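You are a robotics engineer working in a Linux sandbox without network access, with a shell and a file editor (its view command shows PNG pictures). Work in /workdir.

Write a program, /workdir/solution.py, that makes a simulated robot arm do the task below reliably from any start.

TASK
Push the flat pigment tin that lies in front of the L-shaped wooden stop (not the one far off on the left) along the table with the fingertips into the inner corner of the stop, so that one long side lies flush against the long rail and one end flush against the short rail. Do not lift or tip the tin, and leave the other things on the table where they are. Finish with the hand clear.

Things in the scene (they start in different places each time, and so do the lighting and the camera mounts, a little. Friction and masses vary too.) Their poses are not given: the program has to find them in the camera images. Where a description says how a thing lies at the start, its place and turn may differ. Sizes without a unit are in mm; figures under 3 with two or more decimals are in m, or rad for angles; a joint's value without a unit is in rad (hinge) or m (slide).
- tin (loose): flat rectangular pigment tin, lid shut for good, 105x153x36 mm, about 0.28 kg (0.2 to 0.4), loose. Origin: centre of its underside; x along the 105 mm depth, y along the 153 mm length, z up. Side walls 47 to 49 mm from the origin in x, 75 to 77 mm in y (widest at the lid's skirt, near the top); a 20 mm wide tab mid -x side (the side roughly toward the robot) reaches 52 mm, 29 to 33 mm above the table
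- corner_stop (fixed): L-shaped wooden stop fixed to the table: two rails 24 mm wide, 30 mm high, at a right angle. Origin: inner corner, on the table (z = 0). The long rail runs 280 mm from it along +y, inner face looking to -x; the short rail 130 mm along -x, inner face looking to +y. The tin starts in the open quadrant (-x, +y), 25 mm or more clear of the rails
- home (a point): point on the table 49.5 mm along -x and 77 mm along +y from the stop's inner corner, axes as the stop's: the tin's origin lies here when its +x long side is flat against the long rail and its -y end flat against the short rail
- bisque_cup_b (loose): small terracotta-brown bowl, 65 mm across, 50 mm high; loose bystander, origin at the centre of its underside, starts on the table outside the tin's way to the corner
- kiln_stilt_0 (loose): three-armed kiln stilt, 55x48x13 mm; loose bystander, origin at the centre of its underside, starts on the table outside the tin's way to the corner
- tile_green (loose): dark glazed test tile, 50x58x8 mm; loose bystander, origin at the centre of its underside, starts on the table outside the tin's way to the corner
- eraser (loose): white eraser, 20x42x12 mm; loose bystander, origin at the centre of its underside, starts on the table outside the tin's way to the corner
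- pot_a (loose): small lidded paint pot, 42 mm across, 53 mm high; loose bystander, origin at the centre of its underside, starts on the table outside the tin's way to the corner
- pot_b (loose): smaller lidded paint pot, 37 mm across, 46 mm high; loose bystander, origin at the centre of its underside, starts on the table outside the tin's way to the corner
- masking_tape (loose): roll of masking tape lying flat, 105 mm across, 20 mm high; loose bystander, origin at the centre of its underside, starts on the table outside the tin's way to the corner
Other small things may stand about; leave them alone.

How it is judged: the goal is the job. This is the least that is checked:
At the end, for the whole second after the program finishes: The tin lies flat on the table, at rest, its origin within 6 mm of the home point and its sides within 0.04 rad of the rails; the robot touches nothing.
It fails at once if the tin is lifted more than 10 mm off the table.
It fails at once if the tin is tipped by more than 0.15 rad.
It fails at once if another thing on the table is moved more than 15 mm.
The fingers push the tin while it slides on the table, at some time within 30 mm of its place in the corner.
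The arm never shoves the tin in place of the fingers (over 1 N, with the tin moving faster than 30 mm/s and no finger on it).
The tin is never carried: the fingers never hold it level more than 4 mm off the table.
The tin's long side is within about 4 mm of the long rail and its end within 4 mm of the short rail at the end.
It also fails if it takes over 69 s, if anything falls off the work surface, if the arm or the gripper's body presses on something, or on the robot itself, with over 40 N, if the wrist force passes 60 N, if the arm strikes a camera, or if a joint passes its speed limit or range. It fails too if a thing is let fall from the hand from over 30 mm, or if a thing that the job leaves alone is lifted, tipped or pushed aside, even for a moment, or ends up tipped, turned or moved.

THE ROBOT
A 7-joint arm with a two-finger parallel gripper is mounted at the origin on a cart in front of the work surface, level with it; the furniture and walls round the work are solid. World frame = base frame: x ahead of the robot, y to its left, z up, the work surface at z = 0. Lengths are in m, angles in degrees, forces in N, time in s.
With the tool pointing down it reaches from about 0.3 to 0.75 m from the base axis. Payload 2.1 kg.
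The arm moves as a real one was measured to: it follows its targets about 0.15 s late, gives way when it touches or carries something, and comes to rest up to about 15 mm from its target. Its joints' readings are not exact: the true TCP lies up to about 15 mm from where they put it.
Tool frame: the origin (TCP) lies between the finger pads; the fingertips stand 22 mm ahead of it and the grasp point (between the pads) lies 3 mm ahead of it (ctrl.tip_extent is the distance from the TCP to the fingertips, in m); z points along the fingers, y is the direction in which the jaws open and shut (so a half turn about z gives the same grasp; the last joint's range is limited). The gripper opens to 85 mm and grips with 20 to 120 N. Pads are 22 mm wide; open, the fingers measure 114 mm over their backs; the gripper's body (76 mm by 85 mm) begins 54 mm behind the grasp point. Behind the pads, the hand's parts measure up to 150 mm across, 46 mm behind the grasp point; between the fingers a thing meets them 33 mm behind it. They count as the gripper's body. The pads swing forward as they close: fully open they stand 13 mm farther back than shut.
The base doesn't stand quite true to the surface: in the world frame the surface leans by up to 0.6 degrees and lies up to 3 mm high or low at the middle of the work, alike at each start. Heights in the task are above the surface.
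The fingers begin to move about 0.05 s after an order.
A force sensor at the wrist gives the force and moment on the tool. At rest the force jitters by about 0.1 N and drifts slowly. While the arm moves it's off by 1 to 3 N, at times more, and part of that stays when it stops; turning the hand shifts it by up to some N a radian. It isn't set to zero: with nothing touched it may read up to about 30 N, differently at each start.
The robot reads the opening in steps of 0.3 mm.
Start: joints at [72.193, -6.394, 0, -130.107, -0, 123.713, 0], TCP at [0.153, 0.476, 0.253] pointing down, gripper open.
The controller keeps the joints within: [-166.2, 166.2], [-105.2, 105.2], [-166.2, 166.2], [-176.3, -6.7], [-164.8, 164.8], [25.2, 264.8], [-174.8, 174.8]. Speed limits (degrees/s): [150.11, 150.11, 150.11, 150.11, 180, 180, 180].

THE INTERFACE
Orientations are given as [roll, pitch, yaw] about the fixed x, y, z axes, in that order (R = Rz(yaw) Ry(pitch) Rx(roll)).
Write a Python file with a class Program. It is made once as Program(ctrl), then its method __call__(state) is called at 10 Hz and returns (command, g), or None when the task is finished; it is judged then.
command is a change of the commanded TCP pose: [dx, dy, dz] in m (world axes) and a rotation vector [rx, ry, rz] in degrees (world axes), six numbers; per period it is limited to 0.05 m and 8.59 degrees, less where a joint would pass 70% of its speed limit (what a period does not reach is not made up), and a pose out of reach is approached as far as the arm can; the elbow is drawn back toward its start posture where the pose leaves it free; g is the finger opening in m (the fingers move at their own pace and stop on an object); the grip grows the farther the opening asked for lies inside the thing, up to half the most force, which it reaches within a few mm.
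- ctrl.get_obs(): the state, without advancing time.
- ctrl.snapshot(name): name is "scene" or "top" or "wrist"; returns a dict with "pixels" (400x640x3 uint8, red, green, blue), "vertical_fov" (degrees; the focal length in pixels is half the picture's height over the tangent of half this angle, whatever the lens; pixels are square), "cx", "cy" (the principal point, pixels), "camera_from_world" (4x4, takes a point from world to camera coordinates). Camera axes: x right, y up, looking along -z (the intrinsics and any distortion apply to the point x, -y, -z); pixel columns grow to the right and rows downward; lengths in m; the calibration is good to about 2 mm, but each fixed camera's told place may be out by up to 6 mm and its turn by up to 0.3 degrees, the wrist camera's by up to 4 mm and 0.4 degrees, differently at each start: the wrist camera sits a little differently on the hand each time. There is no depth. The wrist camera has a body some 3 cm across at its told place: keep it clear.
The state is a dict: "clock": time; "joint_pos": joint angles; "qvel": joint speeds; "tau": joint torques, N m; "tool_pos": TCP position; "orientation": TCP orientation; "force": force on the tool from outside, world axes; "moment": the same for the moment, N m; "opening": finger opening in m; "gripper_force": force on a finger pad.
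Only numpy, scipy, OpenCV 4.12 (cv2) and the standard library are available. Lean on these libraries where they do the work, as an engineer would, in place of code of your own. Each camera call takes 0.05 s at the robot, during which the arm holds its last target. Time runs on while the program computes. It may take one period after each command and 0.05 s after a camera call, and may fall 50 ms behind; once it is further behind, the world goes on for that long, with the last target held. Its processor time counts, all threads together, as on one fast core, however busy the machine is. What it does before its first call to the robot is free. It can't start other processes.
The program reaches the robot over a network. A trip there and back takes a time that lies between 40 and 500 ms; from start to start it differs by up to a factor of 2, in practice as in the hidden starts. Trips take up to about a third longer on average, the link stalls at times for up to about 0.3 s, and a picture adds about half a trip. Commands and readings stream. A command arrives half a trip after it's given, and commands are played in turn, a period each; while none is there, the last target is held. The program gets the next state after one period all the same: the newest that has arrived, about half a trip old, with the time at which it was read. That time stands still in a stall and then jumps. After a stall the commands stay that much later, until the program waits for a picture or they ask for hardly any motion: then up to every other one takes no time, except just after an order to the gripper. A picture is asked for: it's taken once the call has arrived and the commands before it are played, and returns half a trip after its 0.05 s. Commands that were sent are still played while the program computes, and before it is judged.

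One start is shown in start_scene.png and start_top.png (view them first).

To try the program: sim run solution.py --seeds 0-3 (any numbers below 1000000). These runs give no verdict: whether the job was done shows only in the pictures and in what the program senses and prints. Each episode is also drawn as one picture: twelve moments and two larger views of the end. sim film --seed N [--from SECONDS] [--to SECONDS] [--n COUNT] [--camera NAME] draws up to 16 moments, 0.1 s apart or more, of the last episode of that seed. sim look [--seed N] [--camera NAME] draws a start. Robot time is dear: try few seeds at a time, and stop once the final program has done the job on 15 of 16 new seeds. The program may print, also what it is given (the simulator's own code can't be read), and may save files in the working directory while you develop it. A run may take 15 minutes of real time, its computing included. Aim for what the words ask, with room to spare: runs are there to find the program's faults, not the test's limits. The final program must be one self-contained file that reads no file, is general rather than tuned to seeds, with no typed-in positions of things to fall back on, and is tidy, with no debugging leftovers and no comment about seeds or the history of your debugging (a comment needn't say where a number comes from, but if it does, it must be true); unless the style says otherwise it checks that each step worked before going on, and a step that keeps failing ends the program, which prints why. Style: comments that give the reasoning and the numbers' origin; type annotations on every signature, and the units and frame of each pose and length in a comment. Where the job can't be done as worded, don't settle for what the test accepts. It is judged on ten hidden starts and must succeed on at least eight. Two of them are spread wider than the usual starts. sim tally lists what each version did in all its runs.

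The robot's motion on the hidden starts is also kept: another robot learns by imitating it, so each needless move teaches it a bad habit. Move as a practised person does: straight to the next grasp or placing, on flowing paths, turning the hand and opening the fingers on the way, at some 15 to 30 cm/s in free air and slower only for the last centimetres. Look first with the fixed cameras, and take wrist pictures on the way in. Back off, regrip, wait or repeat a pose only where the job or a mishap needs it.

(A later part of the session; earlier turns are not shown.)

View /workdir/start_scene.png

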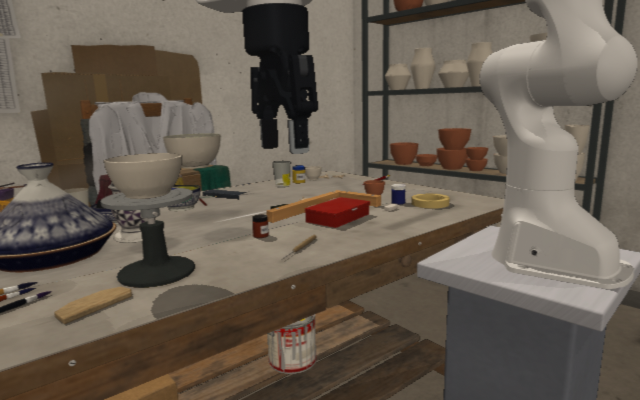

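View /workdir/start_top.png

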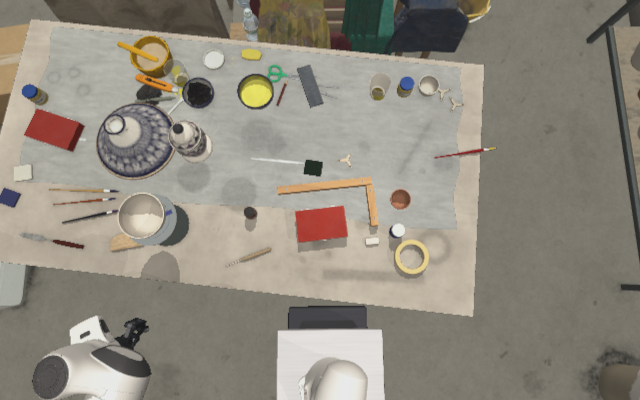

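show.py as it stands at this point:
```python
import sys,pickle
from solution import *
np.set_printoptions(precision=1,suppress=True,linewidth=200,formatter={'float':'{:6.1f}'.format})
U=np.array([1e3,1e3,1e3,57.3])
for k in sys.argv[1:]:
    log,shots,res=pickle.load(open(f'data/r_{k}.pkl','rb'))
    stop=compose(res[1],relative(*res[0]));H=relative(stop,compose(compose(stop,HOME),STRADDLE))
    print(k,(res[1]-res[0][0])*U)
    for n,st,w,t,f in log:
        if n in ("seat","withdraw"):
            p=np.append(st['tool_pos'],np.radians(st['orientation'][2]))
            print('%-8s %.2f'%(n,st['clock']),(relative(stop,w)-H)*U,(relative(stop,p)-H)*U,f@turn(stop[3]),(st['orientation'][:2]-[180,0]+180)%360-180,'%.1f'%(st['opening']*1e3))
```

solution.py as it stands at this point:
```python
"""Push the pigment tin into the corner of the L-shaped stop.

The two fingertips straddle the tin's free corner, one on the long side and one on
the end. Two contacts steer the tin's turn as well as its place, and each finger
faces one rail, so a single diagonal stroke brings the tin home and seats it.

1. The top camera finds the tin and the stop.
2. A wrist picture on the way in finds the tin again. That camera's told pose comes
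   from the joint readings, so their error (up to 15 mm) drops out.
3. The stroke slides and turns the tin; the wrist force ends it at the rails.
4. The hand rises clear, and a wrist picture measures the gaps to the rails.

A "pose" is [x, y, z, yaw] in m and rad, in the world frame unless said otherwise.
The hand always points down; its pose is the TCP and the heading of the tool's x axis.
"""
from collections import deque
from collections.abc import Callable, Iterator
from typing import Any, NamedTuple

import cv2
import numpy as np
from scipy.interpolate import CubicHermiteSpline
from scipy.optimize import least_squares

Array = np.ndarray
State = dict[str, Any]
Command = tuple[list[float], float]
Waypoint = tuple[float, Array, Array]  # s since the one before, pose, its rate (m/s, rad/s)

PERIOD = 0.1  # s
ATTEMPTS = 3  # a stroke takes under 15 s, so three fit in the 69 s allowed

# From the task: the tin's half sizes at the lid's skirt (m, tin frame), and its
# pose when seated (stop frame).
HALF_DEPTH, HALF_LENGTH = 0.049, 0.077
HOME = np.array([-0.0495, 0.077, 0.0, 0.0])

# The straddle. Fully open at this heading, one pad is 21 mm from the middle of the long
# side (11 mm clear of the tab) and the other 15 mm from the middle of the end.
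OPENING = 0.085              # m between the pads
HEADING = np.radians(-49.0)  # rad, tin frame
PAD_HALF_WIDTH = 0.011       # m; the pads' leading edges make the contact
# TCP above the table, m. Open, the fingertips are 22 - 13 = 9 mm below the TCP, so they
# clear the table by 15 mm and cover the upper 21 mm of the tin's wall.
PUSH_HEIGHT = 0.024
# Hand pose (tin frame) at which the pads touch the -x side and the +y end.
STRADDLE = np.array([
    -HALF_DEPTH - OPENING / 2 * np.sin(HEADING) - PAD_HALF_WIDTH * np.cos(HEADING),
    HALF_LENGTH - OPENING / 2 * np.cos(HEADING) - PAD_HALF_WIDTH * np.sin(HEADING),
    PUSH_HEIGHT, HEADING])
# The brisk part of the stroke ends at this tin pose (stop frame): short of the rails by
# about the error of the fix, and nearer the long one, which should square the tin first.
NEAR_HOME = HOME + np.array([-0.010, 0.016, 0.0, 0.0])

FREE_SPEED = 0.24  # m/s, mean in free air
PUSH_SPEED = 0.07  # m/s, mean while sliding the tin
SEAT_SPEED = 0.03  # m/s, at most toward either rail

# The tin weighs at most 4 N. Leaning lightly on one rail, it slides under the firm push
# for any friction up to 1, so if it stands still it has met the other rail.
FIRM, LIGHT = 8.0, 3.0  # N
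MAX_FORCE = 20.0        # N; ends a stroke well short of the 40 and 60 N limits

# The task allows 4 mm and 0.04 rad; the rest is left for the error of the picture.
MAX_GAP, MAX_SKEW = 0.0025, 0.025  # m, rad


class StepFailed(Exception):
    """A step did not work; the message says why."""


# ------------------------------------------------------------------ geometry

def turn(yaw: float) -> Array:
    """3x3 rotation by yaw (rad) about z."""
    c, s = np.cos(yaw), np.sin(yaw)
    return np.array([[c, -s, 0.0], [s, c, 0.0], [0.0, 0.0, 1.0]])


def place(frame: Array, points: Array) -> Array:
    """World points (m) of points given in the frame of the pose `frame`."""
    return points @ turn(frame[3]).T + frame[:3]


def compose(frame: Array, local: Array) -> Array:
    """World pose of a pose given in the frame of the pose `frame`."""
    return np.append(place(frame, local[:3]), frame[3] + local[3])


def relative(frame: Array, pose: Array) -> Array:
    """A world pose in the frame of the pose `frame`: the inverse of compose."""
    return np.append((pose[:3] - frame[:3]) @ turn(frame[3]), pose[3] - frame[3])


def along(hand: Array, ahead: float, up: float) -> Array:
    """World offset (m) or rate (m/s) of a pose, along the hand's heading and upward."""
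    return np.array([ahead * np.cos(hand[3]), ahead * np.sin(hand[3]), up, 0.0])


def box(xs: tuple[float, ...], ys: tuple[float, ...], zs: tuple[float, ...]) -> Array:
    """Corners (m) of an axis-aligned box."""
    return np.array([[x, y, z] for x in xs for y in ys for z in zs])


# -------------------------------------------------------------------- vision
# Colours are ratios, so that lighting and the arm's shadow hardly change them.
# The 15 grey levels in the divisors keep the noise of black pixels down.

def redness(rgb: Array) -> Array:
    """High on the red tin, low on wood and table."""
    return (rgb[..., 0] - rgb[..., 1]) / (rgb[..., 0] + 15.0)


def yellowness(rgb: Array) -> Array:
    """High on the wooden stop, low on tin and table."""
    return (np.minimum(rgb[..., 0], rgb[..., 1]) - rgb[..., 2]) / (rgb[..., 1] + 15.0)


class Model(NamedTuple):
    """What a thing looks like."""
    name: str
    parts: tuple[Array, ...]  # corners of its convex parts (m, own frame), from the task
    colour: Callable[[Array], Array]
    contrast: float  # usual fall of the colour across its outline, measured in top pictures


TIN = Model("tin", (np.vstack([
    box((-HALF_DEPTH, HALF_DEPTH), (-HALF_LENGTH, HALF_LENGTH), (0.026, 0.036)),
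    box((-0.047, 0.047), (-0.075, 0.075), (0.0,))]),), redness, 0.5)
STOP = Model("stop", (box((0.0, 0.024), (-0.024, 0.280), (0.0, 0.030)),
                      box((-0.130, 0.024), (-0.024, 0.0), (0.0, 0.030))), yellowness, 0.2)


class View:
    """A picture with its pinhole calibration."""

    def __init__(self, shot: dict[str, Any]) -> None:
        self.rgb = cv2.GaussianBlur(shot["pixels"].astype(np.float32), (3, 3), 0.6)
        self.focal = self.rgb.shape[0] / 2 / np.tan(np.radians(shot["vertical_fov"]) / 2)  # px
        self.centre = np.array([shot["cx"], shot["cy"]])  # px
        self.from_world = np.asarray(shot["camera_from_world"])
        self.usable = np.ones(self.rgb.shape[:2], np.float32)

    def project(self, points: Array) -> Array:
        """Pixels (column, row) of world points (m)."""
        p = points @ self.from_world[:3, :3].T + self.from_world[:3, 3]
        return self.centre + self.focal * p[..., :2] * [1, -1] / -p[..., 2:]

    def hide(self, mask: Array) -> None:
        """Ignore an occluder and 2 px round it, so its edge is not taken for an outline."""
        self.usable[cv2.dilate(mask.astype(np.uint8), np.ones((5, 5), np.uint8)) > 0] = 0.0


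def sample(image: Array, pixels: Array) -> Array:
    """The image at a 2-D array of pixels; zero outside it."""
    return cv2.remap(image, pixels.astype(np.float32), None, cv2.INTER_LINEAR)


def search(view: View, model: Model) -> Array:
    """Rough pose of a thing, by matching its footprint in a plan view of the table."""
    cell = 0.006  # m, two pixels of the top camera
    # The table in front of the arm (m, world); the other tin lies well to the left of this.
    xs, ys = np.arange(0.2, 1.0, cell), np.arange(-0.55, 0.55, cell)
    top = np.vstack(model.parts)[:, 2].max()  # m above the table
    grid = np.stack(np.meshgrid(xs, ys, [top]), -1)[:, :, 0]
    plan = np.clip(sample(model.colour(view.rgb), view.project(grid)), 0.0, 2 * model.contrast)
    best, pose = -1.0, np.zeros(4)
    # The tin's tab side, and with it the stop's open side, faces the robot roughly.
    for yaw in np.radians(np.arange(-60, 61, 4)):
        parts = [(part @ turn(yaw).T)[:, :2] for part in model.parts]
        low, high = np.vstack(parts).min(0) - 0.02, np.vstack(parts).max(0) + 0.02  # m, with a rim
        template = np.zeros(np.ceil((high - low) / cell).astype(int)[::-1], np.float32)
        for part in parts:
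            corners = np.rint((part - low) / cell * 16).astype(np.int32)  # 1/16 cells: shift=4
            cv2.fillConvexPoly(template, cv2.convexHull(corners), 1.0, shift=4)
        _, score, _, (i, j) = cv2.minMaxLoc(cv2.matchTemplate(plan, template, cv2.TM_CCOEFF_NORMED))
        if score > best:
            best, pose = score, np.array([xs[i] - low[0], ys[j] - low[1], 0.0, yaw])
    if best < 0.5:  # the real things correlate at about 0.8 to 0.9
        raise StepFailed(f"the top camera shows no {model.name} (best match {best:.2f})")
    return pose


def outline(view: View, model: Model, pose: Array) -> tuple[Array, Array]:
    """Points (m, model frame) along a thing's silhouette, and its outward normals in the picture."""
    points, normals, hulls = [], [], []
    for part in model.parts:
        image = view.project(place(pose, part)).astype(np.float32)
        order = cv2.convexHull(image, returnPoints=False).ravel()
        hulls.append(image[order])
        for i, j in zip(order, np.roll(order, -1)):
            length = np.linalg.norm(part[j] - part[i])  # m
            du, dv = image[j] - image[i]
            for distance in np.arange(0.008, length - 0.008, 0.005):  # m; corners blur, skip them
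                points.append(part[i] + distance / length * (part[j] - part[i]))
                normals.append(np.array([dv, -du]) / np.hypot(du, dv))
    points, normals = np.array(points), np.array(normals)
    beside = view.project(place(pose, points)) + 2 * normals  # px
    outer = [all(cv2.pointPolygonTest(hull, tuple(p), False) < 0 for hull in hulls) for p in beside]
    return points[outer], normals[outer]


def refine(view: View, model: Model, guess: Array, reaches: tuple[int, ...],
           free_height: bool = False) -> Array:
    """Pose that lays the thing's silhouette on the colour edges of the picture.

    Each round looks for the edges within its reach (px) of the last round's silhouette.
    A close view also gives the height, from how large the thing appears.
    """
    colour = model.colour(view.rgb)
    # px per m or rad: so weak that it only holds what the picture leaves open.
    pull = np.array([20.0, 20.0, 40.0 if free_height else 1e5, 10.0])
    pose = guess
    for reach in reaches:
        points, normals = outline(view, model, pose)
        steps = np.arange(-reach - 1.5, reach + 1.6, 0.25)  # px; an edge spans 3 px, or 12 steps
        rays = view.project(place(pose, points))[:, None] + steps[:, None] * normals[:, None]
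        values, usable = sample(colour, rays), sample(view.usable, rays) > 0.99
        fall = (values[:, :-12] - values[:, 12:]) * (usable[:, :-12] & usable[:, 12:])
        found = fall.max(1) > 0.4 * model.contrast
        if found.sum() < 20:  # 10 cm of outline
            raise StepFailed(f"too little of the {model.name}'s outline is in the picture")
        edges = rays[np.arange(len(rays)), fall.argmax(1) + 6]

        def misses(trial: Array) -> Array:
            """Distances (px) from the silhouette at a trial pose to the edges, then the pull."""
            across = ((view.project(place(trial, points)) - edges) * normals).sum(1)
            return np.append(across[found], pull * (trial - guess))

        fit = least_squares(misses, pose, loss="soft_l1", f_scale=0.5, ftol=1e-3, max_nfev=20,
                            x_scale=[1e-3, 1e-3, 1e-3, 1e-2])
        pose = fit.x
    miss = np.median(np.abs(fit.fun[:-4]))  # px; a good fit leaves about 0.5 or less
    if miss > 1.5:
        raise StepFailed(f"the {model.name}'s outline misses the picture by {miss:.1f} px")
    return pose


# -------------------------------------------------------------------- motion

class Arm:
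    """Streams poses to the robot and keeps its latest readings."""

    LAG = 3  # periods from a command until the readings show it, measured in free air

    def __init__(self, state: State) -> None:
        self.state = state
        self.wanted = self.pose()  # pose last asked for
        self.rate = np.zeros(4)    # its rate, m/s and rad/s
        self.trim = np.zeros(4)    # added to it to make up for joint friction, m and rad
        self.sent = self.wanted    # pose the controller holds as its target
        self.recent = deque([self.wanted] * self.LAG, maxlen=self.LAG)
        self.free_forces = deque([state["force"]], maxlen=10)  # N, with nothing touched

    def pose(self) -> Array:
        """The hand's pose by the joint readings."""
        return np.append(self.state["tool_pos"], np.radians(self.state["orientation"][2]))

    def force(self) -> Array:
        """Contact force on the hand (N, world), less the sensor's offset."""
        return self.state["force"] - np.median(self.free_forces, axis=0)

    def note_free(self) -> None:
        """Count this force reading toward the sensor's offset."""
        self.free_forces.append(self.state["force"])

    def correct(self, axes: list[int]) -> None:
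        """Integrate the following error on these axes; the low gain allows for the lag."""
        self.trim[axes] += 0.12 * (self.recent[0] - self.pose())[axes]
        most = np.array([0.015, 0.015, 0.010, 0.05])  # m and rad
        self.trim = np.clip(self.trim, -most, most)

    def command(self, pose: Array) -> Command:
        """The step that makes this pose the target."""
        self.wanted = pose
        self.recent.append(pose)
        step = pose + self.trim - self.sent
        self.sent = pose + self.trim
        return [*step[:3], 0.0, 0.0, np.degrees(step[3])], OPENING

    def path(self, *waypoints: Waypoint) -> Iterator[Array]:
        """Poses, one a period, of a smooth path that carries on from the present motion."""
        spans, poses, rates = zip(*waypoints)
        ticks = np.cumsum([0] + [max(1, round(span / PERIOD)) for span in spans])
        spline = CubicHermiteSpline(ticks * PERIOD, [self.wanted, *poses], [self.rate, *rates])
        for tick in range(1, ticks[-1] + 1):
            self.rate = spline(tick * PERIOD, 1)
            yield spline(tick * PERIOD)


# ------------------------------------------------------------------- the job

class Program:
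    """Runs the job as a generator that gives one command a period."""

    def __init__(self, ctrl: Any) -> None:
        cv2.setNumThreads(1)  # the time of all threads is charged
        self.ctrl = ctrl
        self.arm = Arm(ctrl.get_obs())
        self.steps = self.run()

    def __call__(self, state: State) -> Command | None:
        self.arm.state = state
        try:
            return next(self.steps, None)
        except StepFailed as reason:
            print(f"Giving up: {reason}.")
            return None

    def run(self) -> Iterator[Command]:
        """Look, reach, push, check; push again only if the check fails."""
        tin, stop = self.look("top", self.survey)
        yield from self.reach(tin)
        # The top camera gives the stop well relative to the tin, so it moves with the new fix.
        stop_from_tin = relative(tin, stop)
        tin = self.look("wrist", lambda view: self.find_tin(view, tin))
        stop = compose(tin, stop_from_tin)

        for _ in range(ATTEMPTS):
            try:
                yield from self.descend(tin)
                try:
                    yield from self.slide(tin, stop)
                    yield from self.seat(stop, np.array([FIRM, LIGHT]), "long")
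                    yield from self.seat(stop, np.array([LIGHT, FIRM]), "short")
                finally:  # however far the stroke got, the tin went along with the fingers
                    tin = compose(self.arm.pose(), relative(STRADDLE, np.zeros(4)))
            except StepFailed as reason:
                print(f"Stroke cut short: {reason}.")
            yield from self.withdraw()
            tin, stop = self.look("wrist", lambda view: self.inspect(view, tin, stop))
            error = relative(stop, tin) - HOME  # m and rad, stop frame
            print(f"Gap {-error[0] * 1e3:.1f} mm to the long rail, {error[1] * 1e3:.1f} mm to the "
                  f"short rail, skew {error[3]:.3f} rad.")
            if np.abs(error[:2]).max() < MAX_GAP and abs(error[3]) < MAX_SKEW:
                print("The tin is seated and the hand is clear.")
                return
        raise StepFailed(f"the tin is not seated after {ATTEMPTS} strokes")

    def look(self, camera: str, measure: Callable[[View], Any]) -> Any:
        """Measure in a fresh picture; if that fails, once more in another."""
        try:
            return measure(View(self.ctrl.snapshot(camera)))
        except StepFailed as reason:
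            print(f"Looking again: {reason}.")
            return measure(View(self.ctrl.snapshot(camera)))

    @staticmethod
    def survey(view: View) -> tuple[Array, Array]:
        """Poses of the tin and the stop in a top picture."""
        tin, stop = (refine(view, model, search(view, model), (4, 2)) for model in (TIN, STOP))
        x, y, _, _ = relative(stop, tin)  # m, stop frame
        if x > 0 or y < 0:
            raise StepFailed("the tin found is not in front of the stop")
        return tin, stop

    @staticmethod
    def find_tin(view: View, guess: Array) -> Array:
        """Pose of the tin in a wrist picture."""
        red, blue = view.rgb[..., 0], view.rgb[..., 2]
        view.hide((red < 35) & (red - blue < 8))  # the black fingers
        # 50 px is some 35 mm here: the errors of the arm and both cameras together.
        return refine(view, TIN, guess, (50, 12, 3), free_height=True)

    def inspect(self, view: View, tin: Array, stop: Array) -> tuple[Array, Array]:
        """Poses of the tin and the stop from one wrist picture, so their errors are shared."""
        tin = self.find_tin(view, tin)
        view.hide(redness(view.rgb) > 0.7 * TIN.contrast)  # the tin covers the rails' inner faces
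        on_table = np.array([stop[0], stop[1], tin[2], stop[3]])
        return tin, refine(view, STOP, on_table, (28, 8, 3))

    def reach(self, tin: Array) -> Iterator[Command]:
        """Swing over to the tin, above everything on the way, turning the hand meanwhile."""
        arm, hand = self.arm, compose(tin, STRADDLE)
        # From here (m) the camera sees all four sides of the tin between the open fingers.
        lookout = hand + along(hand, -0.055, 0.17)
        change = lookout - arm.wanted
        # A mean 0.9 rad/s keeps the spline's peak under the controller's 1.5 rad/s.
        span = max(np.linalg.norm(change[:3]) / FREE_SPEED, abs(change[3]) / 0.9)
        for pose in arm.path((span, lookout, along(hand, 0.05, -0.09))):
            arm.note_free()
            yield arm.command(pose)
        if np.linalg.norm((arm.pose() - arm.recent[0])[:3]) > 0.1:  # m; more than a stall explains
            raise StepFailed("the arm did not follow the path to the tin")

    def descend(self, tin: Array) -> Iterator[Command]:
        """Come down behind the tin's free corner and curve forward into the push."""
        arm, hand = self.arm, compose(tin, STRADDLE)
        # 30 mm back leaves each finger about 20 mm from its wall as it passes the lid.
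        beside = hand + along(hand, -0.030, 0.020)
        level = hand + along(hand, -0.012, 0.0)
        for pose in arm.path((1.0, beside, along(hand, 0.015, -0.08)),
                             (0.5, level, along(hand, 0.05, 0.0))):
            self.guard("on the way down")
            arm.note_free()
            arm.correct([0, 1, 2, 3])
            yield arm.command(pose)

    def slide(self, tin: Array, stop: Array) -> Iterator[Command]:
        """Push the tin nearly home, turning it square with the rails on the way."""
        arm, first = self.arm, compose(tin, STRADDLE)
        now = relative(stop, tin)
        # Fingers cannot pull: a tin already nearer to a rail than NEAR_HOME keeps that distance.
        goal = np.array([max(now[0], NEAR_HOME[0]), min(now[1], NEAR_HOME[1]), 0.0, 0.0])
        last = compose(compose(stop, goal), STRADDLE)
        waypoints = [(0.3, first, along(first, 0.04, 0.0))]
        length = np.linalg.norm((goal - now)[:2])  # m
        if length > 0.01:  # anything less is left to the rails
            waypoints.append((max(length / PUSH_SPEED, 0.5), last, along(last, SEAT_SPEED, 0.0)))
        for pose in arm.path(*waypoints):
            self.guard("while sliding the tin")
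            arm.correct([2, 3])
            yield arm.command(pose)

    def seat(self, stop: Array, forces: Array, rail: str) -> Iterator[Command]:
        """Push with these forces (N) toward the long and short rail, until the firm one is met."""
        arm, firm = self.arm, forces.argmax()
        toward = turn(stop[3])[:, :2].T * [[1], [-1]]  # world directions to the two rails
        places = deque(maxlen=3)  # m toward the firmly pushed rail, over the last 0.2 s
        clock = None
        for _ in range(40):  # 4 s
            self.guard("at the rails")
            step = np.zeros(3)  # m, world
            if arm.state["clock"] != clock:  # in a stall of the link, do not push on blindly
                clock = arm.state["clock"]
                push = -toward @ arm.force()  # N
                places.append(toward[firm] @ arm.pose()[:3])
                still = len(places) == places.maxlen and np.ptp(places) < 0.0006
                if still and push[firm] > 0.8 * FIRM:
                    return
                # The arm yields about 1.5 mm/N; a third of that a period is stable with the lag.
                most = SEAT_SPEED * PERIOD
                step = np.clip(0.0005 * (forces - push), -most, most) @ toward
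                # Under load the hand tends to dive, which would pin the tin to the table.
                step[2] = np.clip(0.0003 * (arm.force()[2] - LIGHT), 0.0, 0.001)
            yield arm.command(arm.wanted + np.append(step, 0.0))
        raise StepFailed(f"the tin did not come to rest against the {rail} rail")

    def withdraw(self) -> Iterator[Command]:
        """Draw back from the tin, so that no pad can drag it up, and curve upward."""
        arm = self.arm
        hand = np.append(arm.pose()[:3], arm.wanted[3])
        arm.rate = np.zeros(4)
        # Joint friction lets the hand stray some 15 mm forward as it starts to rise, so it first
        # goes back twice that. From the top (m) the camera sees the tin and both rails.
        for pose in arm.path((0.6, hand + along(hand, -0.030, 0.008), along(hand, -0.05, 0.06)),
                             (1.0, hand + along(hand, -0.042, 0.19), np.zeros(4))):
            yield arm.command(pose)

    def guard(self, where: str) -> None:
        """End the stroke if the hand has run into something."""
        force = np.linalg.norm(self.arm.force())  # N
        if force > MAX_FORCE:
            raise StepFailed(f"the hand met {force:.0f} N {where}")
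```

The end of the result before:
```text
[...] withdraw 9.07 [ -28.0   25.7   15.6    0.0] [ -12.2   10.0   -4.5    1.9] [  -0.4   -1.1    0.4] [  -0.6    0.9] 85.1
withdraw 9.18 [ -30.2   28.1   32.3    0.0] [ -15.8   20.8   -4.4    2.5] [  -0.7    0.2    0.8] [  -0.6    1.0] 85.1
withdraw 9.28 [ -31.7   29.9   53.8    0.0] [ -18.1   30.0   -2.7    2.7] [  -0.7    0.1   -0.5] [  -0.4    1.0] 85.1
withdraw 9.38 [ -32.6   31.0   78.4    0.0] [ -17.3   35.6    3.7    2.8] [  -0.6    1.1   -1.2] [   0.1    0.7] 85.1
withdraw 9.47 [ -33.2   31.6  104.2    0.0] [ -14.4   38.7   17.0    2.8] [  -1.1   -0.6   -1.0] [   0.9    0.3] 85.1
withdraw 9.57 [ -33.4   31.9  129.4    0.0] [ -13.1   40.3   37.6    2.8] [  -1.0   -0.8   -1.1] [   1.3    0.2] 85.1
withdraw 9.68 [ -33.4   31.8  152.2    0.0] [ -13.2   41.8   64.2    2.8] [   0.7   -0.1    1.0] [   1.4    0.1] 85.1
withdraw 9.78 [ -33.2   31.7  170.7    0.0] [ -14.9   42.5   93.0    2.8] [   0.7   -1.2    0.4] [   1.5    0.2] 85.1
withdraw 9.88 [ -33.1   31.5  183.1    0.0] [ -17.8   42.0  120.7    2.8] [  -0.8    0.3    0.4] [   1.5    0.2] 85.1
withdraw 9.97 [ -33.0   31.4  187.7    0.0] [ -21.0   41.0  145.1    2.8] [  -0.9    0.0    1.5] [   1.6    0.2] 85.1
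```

```bash
cd /workdir; head -8 ed.py > edh.py; cat edh.py - > ed2.py <<'E'
between("# The straddle.","PAD_HALF_WIDTH =",'''# The straddle. Fully open at this heading, one pad is on the tab in the middle of the long
# side and the other 10 mm from the middle of the end. So each pushes nearly through the
# tin's centre, and any direction between the two keeps the tin nested. The end pad, only
# 40 mm from the corner, has too little lever to wedge the tin as the long rail squares it.
OPENING = 0.085              # m between the pads
HEADING = np.radians(-30.0)  # rad, tin frame
''')
rep('''half sizes at the lid's skirt (m, tin frame), and its
# pose when seated (stop frame).
HALF_DEPTH, HALF_LENGTH = 0.049, 0.077''','''half sizes at the lid's skirt and the reach of its tab
# (m, tin frame), and its pose when seated (stop frame).
HALF_DEPTH, HALF_LENGTH, TAB_REACH = 0.049, 0.077, 0.052''')
rep("-HALF_DEPTH - OPENING","-TAB_REACH - OPENING")
rep("[-0.010, 0.016,","[-0.010, 0.012,")
between("# The tin weighs","MAX_FORCE =",'''# Sliding along a rail took about two thirds of the force leaning on it. So a tin that leans
# lightly on one rail and stands still under the firm push has met the other.
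FIRM, LIGHT = 8.5, 4.5  # N
''')
rep("if still and push[firm] > 0.8 * FIRM:","if still and push[firm] > 0.8 * FIRM and push.argmax() == firm:")
open('solution.py','w').write(s)
E
python3 ed2.py; sed -i 's/if n in ("seat","withdraw"):/if n in ("seat",):/' show.py
cat solution.py devtail.py > dev.py; sim run dev.py --seeds 3-7 | tee o.txt; python3 show.py $(awk '/ log /{print $2}' o.txt);  f=$(sim film --seed 5 --from 4.2 --to 9.2 --n 16 --camera wrist | grep -o '/workdir.*png'); cp $f m.png
```

View /workdir/m.png

```text
seed 3: ran (10.53 s)
  peaks (forces smoothed over 0.04 s; joint_speed as a share of its limit): {'wrist_N': 12.7, 'joint_speed': 0.24}
  printed:
    Gap -1.3 mm to the long rail, 1.1 mm to the short rail, skew 0.001 rad.
    The tin is seated and the hand is clear.
    log 548051
seed 4: ran (10.52 s)
  peaks (forces smoothed over 0.04 s; joint_speed as a share of its limit): {'wrist_N': 12.36, 'joint_speed': 0.21}
  printed:
    Gap -1.3 mm to the long rail, 0.7 mm to the short rail, skew 0.003 rad.
    The tin is seated and the hand is clear.
    log 567671
seed 5: ran (10.77 s)
  peaks (forces smoothed over 0.04 s; joint_speed as a share of its limit): {'wrist_N': 12.65, 'joint_speed': 0.28}
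  printed:
    Gap -1.3 mm to the long rail, 0.6 mm to the short rail, skew 0.007 rad.
    The tin is seated and the hand is clear.
    log 555260
seed 6: ran (10.26 s)
  peaks (forces smoothed over 0.04 s; joint_speed as a share of its limit): {'wrist_N': 13.8, 'joint_speed': 0.24}
  printed:
    Gap -1.2 mm to the long rail, 1.0 mm to the short rail, skew 0.003 rad.
    The tin is seated and the hand is clear.
    log 543200
seed 7: ran (10.32 s)
  peaks (forces smoothed over 0.04 s; joint_speed as a share of its limit): {'wrist_N': 12.91, 'joint_speed': 0.23}
  printed:
    Gap -1.2 mm to the long rail, 1.0 mm to the short rail, skew 0.004 rad.
    The tin is seated and the hand is clear.
    log 544532
seed 3 drawn, picture: /workdir/pics/film_21_3.png
seed 4 drawn, picture: /workdir/pics/film_21_4.png
seed 5 drawn, picture: /workdir/pics/film_21_5.png
seed 6 drawn, picture: /workdir/pics/film_21_6.png
seed 7 drawn, picture: /workdir/pics/film_21_7.png
5 run
548051 [   8.9   -4.6    5.1    0.8]
seat     5.76 [  -7.0   10.1    0.0    0.0] [ -11.8   21.0    0.2   -0.9] [  -0.4    0.6    1.8] [   0.6   -1.2] 85.1
seat     5.85 [  -4.0    8.0    0.0    0.0] [  -8.3   18.1    0.2   -0.3] [  -0.8    0.4    1.3] [   0.6   -1.2] 85.1
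seat     5.95 [  -1.7    7.0    0.0    0.0] [  -5.4   16.0    0.1    0.0] [  -3.9    2.5    4.5] [   0.6   -1.1] 85.1
seat     6.06 [   0.3    5.9    0.0    0.0] [  -5.5   15.8    0.3    0.1] [  -4.4    2.4    2.5] [   0.4   -0.6] 85.1
seat     6.16 [   1.5    5.2    0.0    0.0] [  -5.3   15.7    0.3    0.2] [  -6.2    2.9    3.9] [   0.3   -0.3] 85.1
seat     6.26 [   0.1    2.8    0.0    0.0] [  -5.2   15.6    0.3    0.1] [  -7.3    3.9    4.3] [   0.2    0.0] 85.1
seat     6.36 [  -1.7    0.7    0.0    0.0] [  -5.1   15.5    0.3    0.1] [  -8.1    4.2    4.3] [   0.2    0.3] 85.1
seat     6.46 [  -3.5   -1.0    0.1    0.0] [  -5.1   15.3    0.3    0.1] [  -8.2    5.2    4.8] [   0.1    0.5] 85.1
seat     6.56 [  -5.4   -2.5    0.3    0.0] [  -5.2   14.7    0.3    0.1] [  -8.2    5.5    5.3] [   0.2    0.5] 85.1
seat     6.65 [  -7.2   -3.8    0.7    0.0] [  -5.2   12.9    0.3    0.1] [  -8.0    5.9    5.7] [   0.2    0.6] 85.1
seat     6.76 [  -8.8   -5.1    1.3    0.0] [  -5.3   10.7    0.2    0.1] [  -7.9    5.9    6.6] [   0.2    0.6] 85.1
seat     6.86 [ -10.7   -6.4    2.0    0.0] [  -5.4    9.2    0.2    0.1] [  -8.3    5.9    6.8] [   0.2    0.6] 85.1
seat     6.95 [ -12.5   -7.7    2.9    0.0] [  -5.5    8.3    0.1    0.1] [  -7.9    6.0    7.5] [   0.2    0.6] 85.1
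seat     7.05 [ -13.7   -9.0    3.9    0.0] [  -5.6    7.3    0.1    0.1] [  -7.0    5.8    8.3] [   0.2    0.6] 85.1
seat     7.15 [ -13.8  -10.9    4.3    0.0] [  -5.8    5.5    0.1    0.1] [  -4.6    4.8    5.8] [   0.2    0.6] 85.1
seat     7.26 [ -13.3  -11.8    4.5    0.0] [  -6.0    2.4    0.2    0.1] [  -3.5    6.6    5.1] [   0.1    0.6] 85.1
seat     7.35 [ -12.4  -13.0    4.5    0.0] [  -6.1    2.3    0.2    0.1] [  -2.7    6.3    3.8] [   0.2    0.6] 85.1
567671 [  14.1  -13.3    1.1    1.7]
seat     5.75 [  -7.0   10.1    0.0    0.0] [ -10.9   23.0    0.3   -1.0] [  -0.9    0.8    1.8] [   0.7   -1.1] 85.1
seat     5.85 [  -4.4    8.4    0.0    0.0] [  -7.8   19.6    0.3   -0.4] [  -3.2    1.1    2.5] [   0.7   -1.1] 85.1
seat     5.95 [  -1.6    6.6    0.0    0.0] [  -6.1   18.1    0.2   -0.0] [  -2.9    0.9    1.7] [   0.6   -0.8] 85.1
seat     6.05 [   0.2    5.6    0.0    0.0] [  -5.3   17.7    0.1    0.0] [  -5.0    2.4    2.9] [   0.5   -0.5] 85.1
seat     6.15 [   1.3    4.9    0.0    0.0] [  -5.1   17.5    0.2   -0.0] [  -6.3    3.2    2.5] [   0.4   -0.2] 85.1
seat     6.25 [  -0.4    2.6    0.0    0.0] [  -5.0   17.3    0.2   -0.1] [  -7.9    3.9    3.7] [   0.3    0.1] 85.1
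seat     6.35 [  -2.6    0.3    0.0    0.0] [  -4.9   17.2    0.2   -0.2] [  -8.9    4.0    4.0] [   0.2    0.4] 85.1
seat     6.45 [  -4.7   -1.5    0.0    0.0] [  -4.9   17.0    0.1   -0.2] [  -8.6    4.7    4.2] [   0.2    0.6] 85.1
seat     6.55 [  -6.6   -3.3    0.1    0.0] [  -4.9   15.9    0.1   -0.3] [  -8.4    5.0    4.8] [   0.2    0.7] 85.1
seat     6.65 [  -8.7   -5.1    0.4    0.0] [  -4.9   13.6   -0.0   -0.4] [  -8.6    4.8    5.4] [   0.2    0.7] 85.1
seat     6.75 [ -10.9   -6.8    0.8    0.0] [  -4.9   11.5   -0.1   -0.5] [  -8.9    5.2    6.1] [   0.1    0.7] 85.1
seat     6.85 [ -12.8   -8.2    1.7    0.0] [  -5.1   10.1   -0.3   -0.5] [  -8.4    5.7    7.5] [   0.1    0.8] 85.1
seat     6.95 [ -13.4  -10.0    2.0    0.0] [  -5.5    8.5   -0.7   -0.4] [  -5.6    4.8    5.4] [   0.1    0.8] 85.1
seat     7.05 [ -13.1  -12.8    2.0    0.0] [  -6.1    5.0   -1.4   -0.2] [  -3.9    2.9    3.4] [  -0.1    0.8] 85.1
seat     7.15 [ -13.1  -14.1    2.0    0.0] [  -6.2    1.4   -1.6   -0.1] [  -4.5    5.8    4.4] [  -0.2    0.8] 85.1
seat     7.25 [ -12.7  -15.6    2.0    0.0] [  -6.3    1.4   -1.6   -0.0] [  -3.8    5.5    4.0] [  -0.1    0.9] 85.1
seat     7.35 [ -12.4  -16.7    2.0    0.0] [  -6.3    1.3   -1.6    0.0] [  -3.8    6.5    4.0] [  -0.1    0.9] 85.1
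555260 [  10.7   -6.4    1.1    0.4]
seat     5.97 [  -7.0    9.9    0.0    0.0] [ -13.7   22.9    0.1   -1.0] [  -1.4    0.3    1.4] [   0.9   -0.9] 85.1
seat     6.08 [  -4.0    7.6    0.0    0.0] [  -9.9   19.9    0.1   -0.2] [  -1.2   -0.0    1.7] [   0.9   -0.9] 85.1
seat     6.17 [  -1.0    5.7    0.0    0.0] [  -7.5   18.2    0.0    0.2] [  -2.0    0.6    1.4] [   0.8   -0.8] 85.1
seat     6.28 [   1.9    4.2    0.0    0.0] [  -5.4   17.2    0.1    0.4] [  -2.8    1.6    1.1] [   0.8   -0.7] 85.1
seat     6.38 [   3.6    3.3    0.0    0.0] [  -4.0   15.8   -0.1    0.3] [  -5.1    2.7    2.9] [   0.7   -0.6] 85.1
seat     6.47 [   4.7    2.6    0.0    0.0] [  -3.8   15.4    0.0    0.2] [  -6.2    3.1    2.1] [   0.5   -0.3] 85.1
seat     6.58 [   3.2    0.1    0.0    0.0] [  -3.6   14.6   -0.1    0.1] [  -7.6    3.4    3.2] [   0.3   -0.0] 85.1
seat     6.67 [   1.3   -2.4    0.0    0.0] [  -3.5   14.0   -0.2    0.1] [  -8.2    3.6    3.3] [   0.2    0.2] 85.1
seat     6.78 [  -0.8   -4.7    0.0    0.0] [  -3.4   13.5   -0.3   -0.0] [  -8.7    3.9    3.5] [   0.1    0.3] 85.1
seat     6.88 [  -3.0   -6.6    0.0    0.0] [  -3.4   12.3   -0.4   -0.1] [  -8.9    4.7    4.2] [   0.1    0.4] 85.1
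seat     6.97 [  -5.4   -8.5    0.3    0.0] [  -3.3   10.6   -0.6   -0.1] [  -9.4    4.8    5.5] [   0.0    0.5] 85.1
seat     7.08 [  -8.0  -10.3    1.1    0.0] [  -3.4    9.1   -0.7   -0.2] [  -9.7    4.8    7.1] [  -0.0    0.5] 85.1
seat     7.17 [  -9.6  -12.5    1.4    0.0] [  -3.6    7.9   -1.1   -0.2] [  -7.6    4.1    5.7] [  -0.1    0.6] 85.1
seat     7.28 [  -9.7  -15.5    1.4    0.0] [  -4.2    5.1   -2.0   -0.0] [  -4.6    2.4    4.0] [  -0.2    0.7] 85.1
seat     7.38 [  -9.0  -18.5    1.4    0.0] [  -4.5    1.1   -3.0    0.1] [  -3.3    2.3    3.6] [  -0.3    0.8] 85.1
seat     7.47 [  -8.0  -20.6    1.4    0.0] [  -4.7   -0.4   -3.0    0.3] [  -2.4    4.3    1.4] [  -0.3    0.8] 85.1
seat     7.58 [  -6.9  -21.2    1.4    0.0] [  -4.7   -0.7   -3.0    0.3] [  -2.4    7.3    1.5] [  -0.3    0.8] 85.1
543200 [  10.3   -7.2    6.7    1.0]
seat     5.51 [  -7.0   10.2    0.0    0.0] [ -11.5   24.0    0.6   -0.8] [  -0.1    0.9    2.7] [   0.5   -0.7] 85.1
seat     5.62 [  -4.0    8.7    0.0    0.0] [  -8.7   19.9    0.4   -0.5] [  -0.9    1.4    1.7] [   0.6   -0.7] 85.1
seat     5.71 [  -1.7    7.6    0.0    0.0] [  -7.6   18.2   -0.4   -0.4] [  -3.8    2.4    3.2] [   0.6   -0.7] 85.1
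seat     5.81 [  -0.1    6.5    0.0    0.0] [  -7.4   18.0   -0.4   -0.4] [  -5.5    2.2    2.9] [   0.5   -0.4] 85.1
seat     5.91 [   0.8    5.8    0.0    0.0] [  -7.2   17.9   -0.4   -0.4] [  -6.5    3.1    3.2] [   0.4   -0.1] 85.1
seat     6.02 [  -0.8    3.4    0.0    0.0] [  -7.0   17.8   -0.4   -0.5] [  -7.9    3.7    3.5] [   0.3    0.2] 85.1
seat     6.12 [  -2.9    1.2    0.0    0.0] [  -7.0   17.7   -0.4   -0.6] [  -8.6    4.2    3.9] [   0.2    0.4] 85.1
seat     6.21 [  -4.8   -0.6    0.0    0.0] [  -7.0   17.5   -0.4   -0.6] [  -8.4    4.9    4.5] [   0.2    0.5] 85.1
seat     6.32 [  -6.9   -2.1    0.3    0.0] [  -7.0   16.1   -0.5   -0.6] [  -8.6    5.4    5.4] [   0.2    0.6] 85.1
seat     6.41 [  -9.2   -3.6    0.9    0.0] [  -7.0   14.5   -0.6   -0.6] [  -9.1    5.6    6.4] [   0.1    0.7] 85.1
seat     6.52 [ -11.6   -5.1    1.8    0.0] [  -7.1   13.0   -0.8   -0.7] [  -9.3    5.5    7.5] [   0.1    0.7] 85.1
seat     6.62 [ -13.6   -6.6    2.8    0.0] [  -7.2   12.1   -0.9   -0.7] [  -8.4    5.5    8.6] [   0.1    0.7] 85.1
seat     6.71 [ -14.3   -8.3    3.5    0.0] [  -7.4   10.7   -0.8   -0.6] [  -6.0    5.0    6.7] [   0.1    0.7] 85.1
seat     6.82 [ -14.0  -10.7    3.8    0.0] [  -7.7    7.3   -0.9   -0.6] [  -3.9    3.7    5.6] [  -0.1    0.7] 85.1
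seat     6.92 [ -13.4  -13.7    3.8    0.0] [  -8.1    3.7   -0.9   -0.6] [  -3.2    2.5    4.1] [  -0.2    0.7] 85.1
seat     7.01 [ -12.5  -15.5    3.8    0.0] [  -8.2    1.9   -0.8   -0.5] [  -2.7    4.9    2.8] [  -0.2    0.7] 85.1
seat     7.12 [ -11.6  -16.4    3.8    0.0] [  -8.2    1.8   -0.9   -0.4] [  -2.8    6.6    3.0] [  -0.1    0.8] 85.1
544532 [   9.9  -10.0    5.0    1.2]
seat     5.66 [  -7.0   10.1    0.0    0.0] [ -11.4   20.9    0.1    1.7] [  -1.2    0.7    0.6] [   0.5   -1.4] 85.1
seat     5.76 [  -4.8    8.8    0.0    0.0] [  -9.5   18.1   -0.3    1.4] [  -4.0    1.8    3.1] [   0.3   -1.2] 85.1
seat     5.86 [  -2.9    7.7    0.0    0.0] [  -9.2   17.7   -0.0    1.1] [  -4.7    2.4    2.0] [   0.2   -0.8] 85.1
seat     5.96 [  -1.8    6.8    0.0    0.0] [  -8.9   17.3   -0.2    0.9] [  -6.4    2.7    2.8] [   0.2   -0.5] 85.1
seat     6.06 [  -3.2    4.2    0.0    0.0] [  -8.6   16.9   -0.1    0.7] [  -7.3    3.2    2.6] [   0.1   -0.2] 85.1
seat     6.16 [  -4.9    1.6    0.0    0.0] [  -8.5   16.4   -0.1    0.6] [  -8.0    3.5    3.4] [   0.0    0.0] 85.1
seat     6.26 [  -6.7   -0.6    0.0    0.0] [  -8.5   16.0   -0.2    0.5] [  -8.0    4.0    3.9] [   0.0    0.2] 85.1
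seat     6.36 [  -8.9   -2.7    0.4    0.0] [  -8.4   14.9   -0.3    0.3] [  -9.0    4.3    6.0] [   0.0    0.3] 85.1
seat     6.46 [ -11.3   -4.8    1.4    0.0] [  -8.4   13.8   -0.5    0.2] [  -9.2    4.5    7.5] [   0.1    0.5] 85.1
seat     6.56 [ -13.7   -6.5    2.4    0.0] [  -8.4   13.1   -0.6    0.1] [  -9.4    4.9    8.1] [   0.1    0.6] 85.1
seat     6.66 [ -15.5   -8.4    3.4    0.0] [  -8.5   12.4   -0.7   -0.0] [  -8.0    4.8    8.3] [   0.2    0.6] 85.1
seat     6.76 [ -16.3  -11.0    3.8    0.0] [  -8.7   10.0   -0.7   -0.2] [  -6.2    3.3    6.1] [   0.1    0.7] 85.1
seat     6.86 [ -16.0  -13.9    3.8    0.0] [  -9.0    6.2   -0.6   -0.3] [  -3.8    2.7    4.5] [  -0.1    0.6] 85.1
seat     6.96 [ -15.6  -16.9    3.8    0.0] [  -9.3    2.3   -0.5   -0.4] [  -3.6    1.6    3.4] [  -0.2    0.6] 85.1
seat     7.06 [ -14.3  -19.0    3.8    0.0] [  -9.5   -0.1   -0.4   -0.5] [  -2.0    4.3    1.4] [  -0.2    0.7] 85.1
seat     7.16 [ -12.9  -20.3    3.8    0.0] [  -9.5   -0.2   -0.4   -0.5] [  -1.7    5.9    1.6] [  -0.2    0.7] 85.1
```

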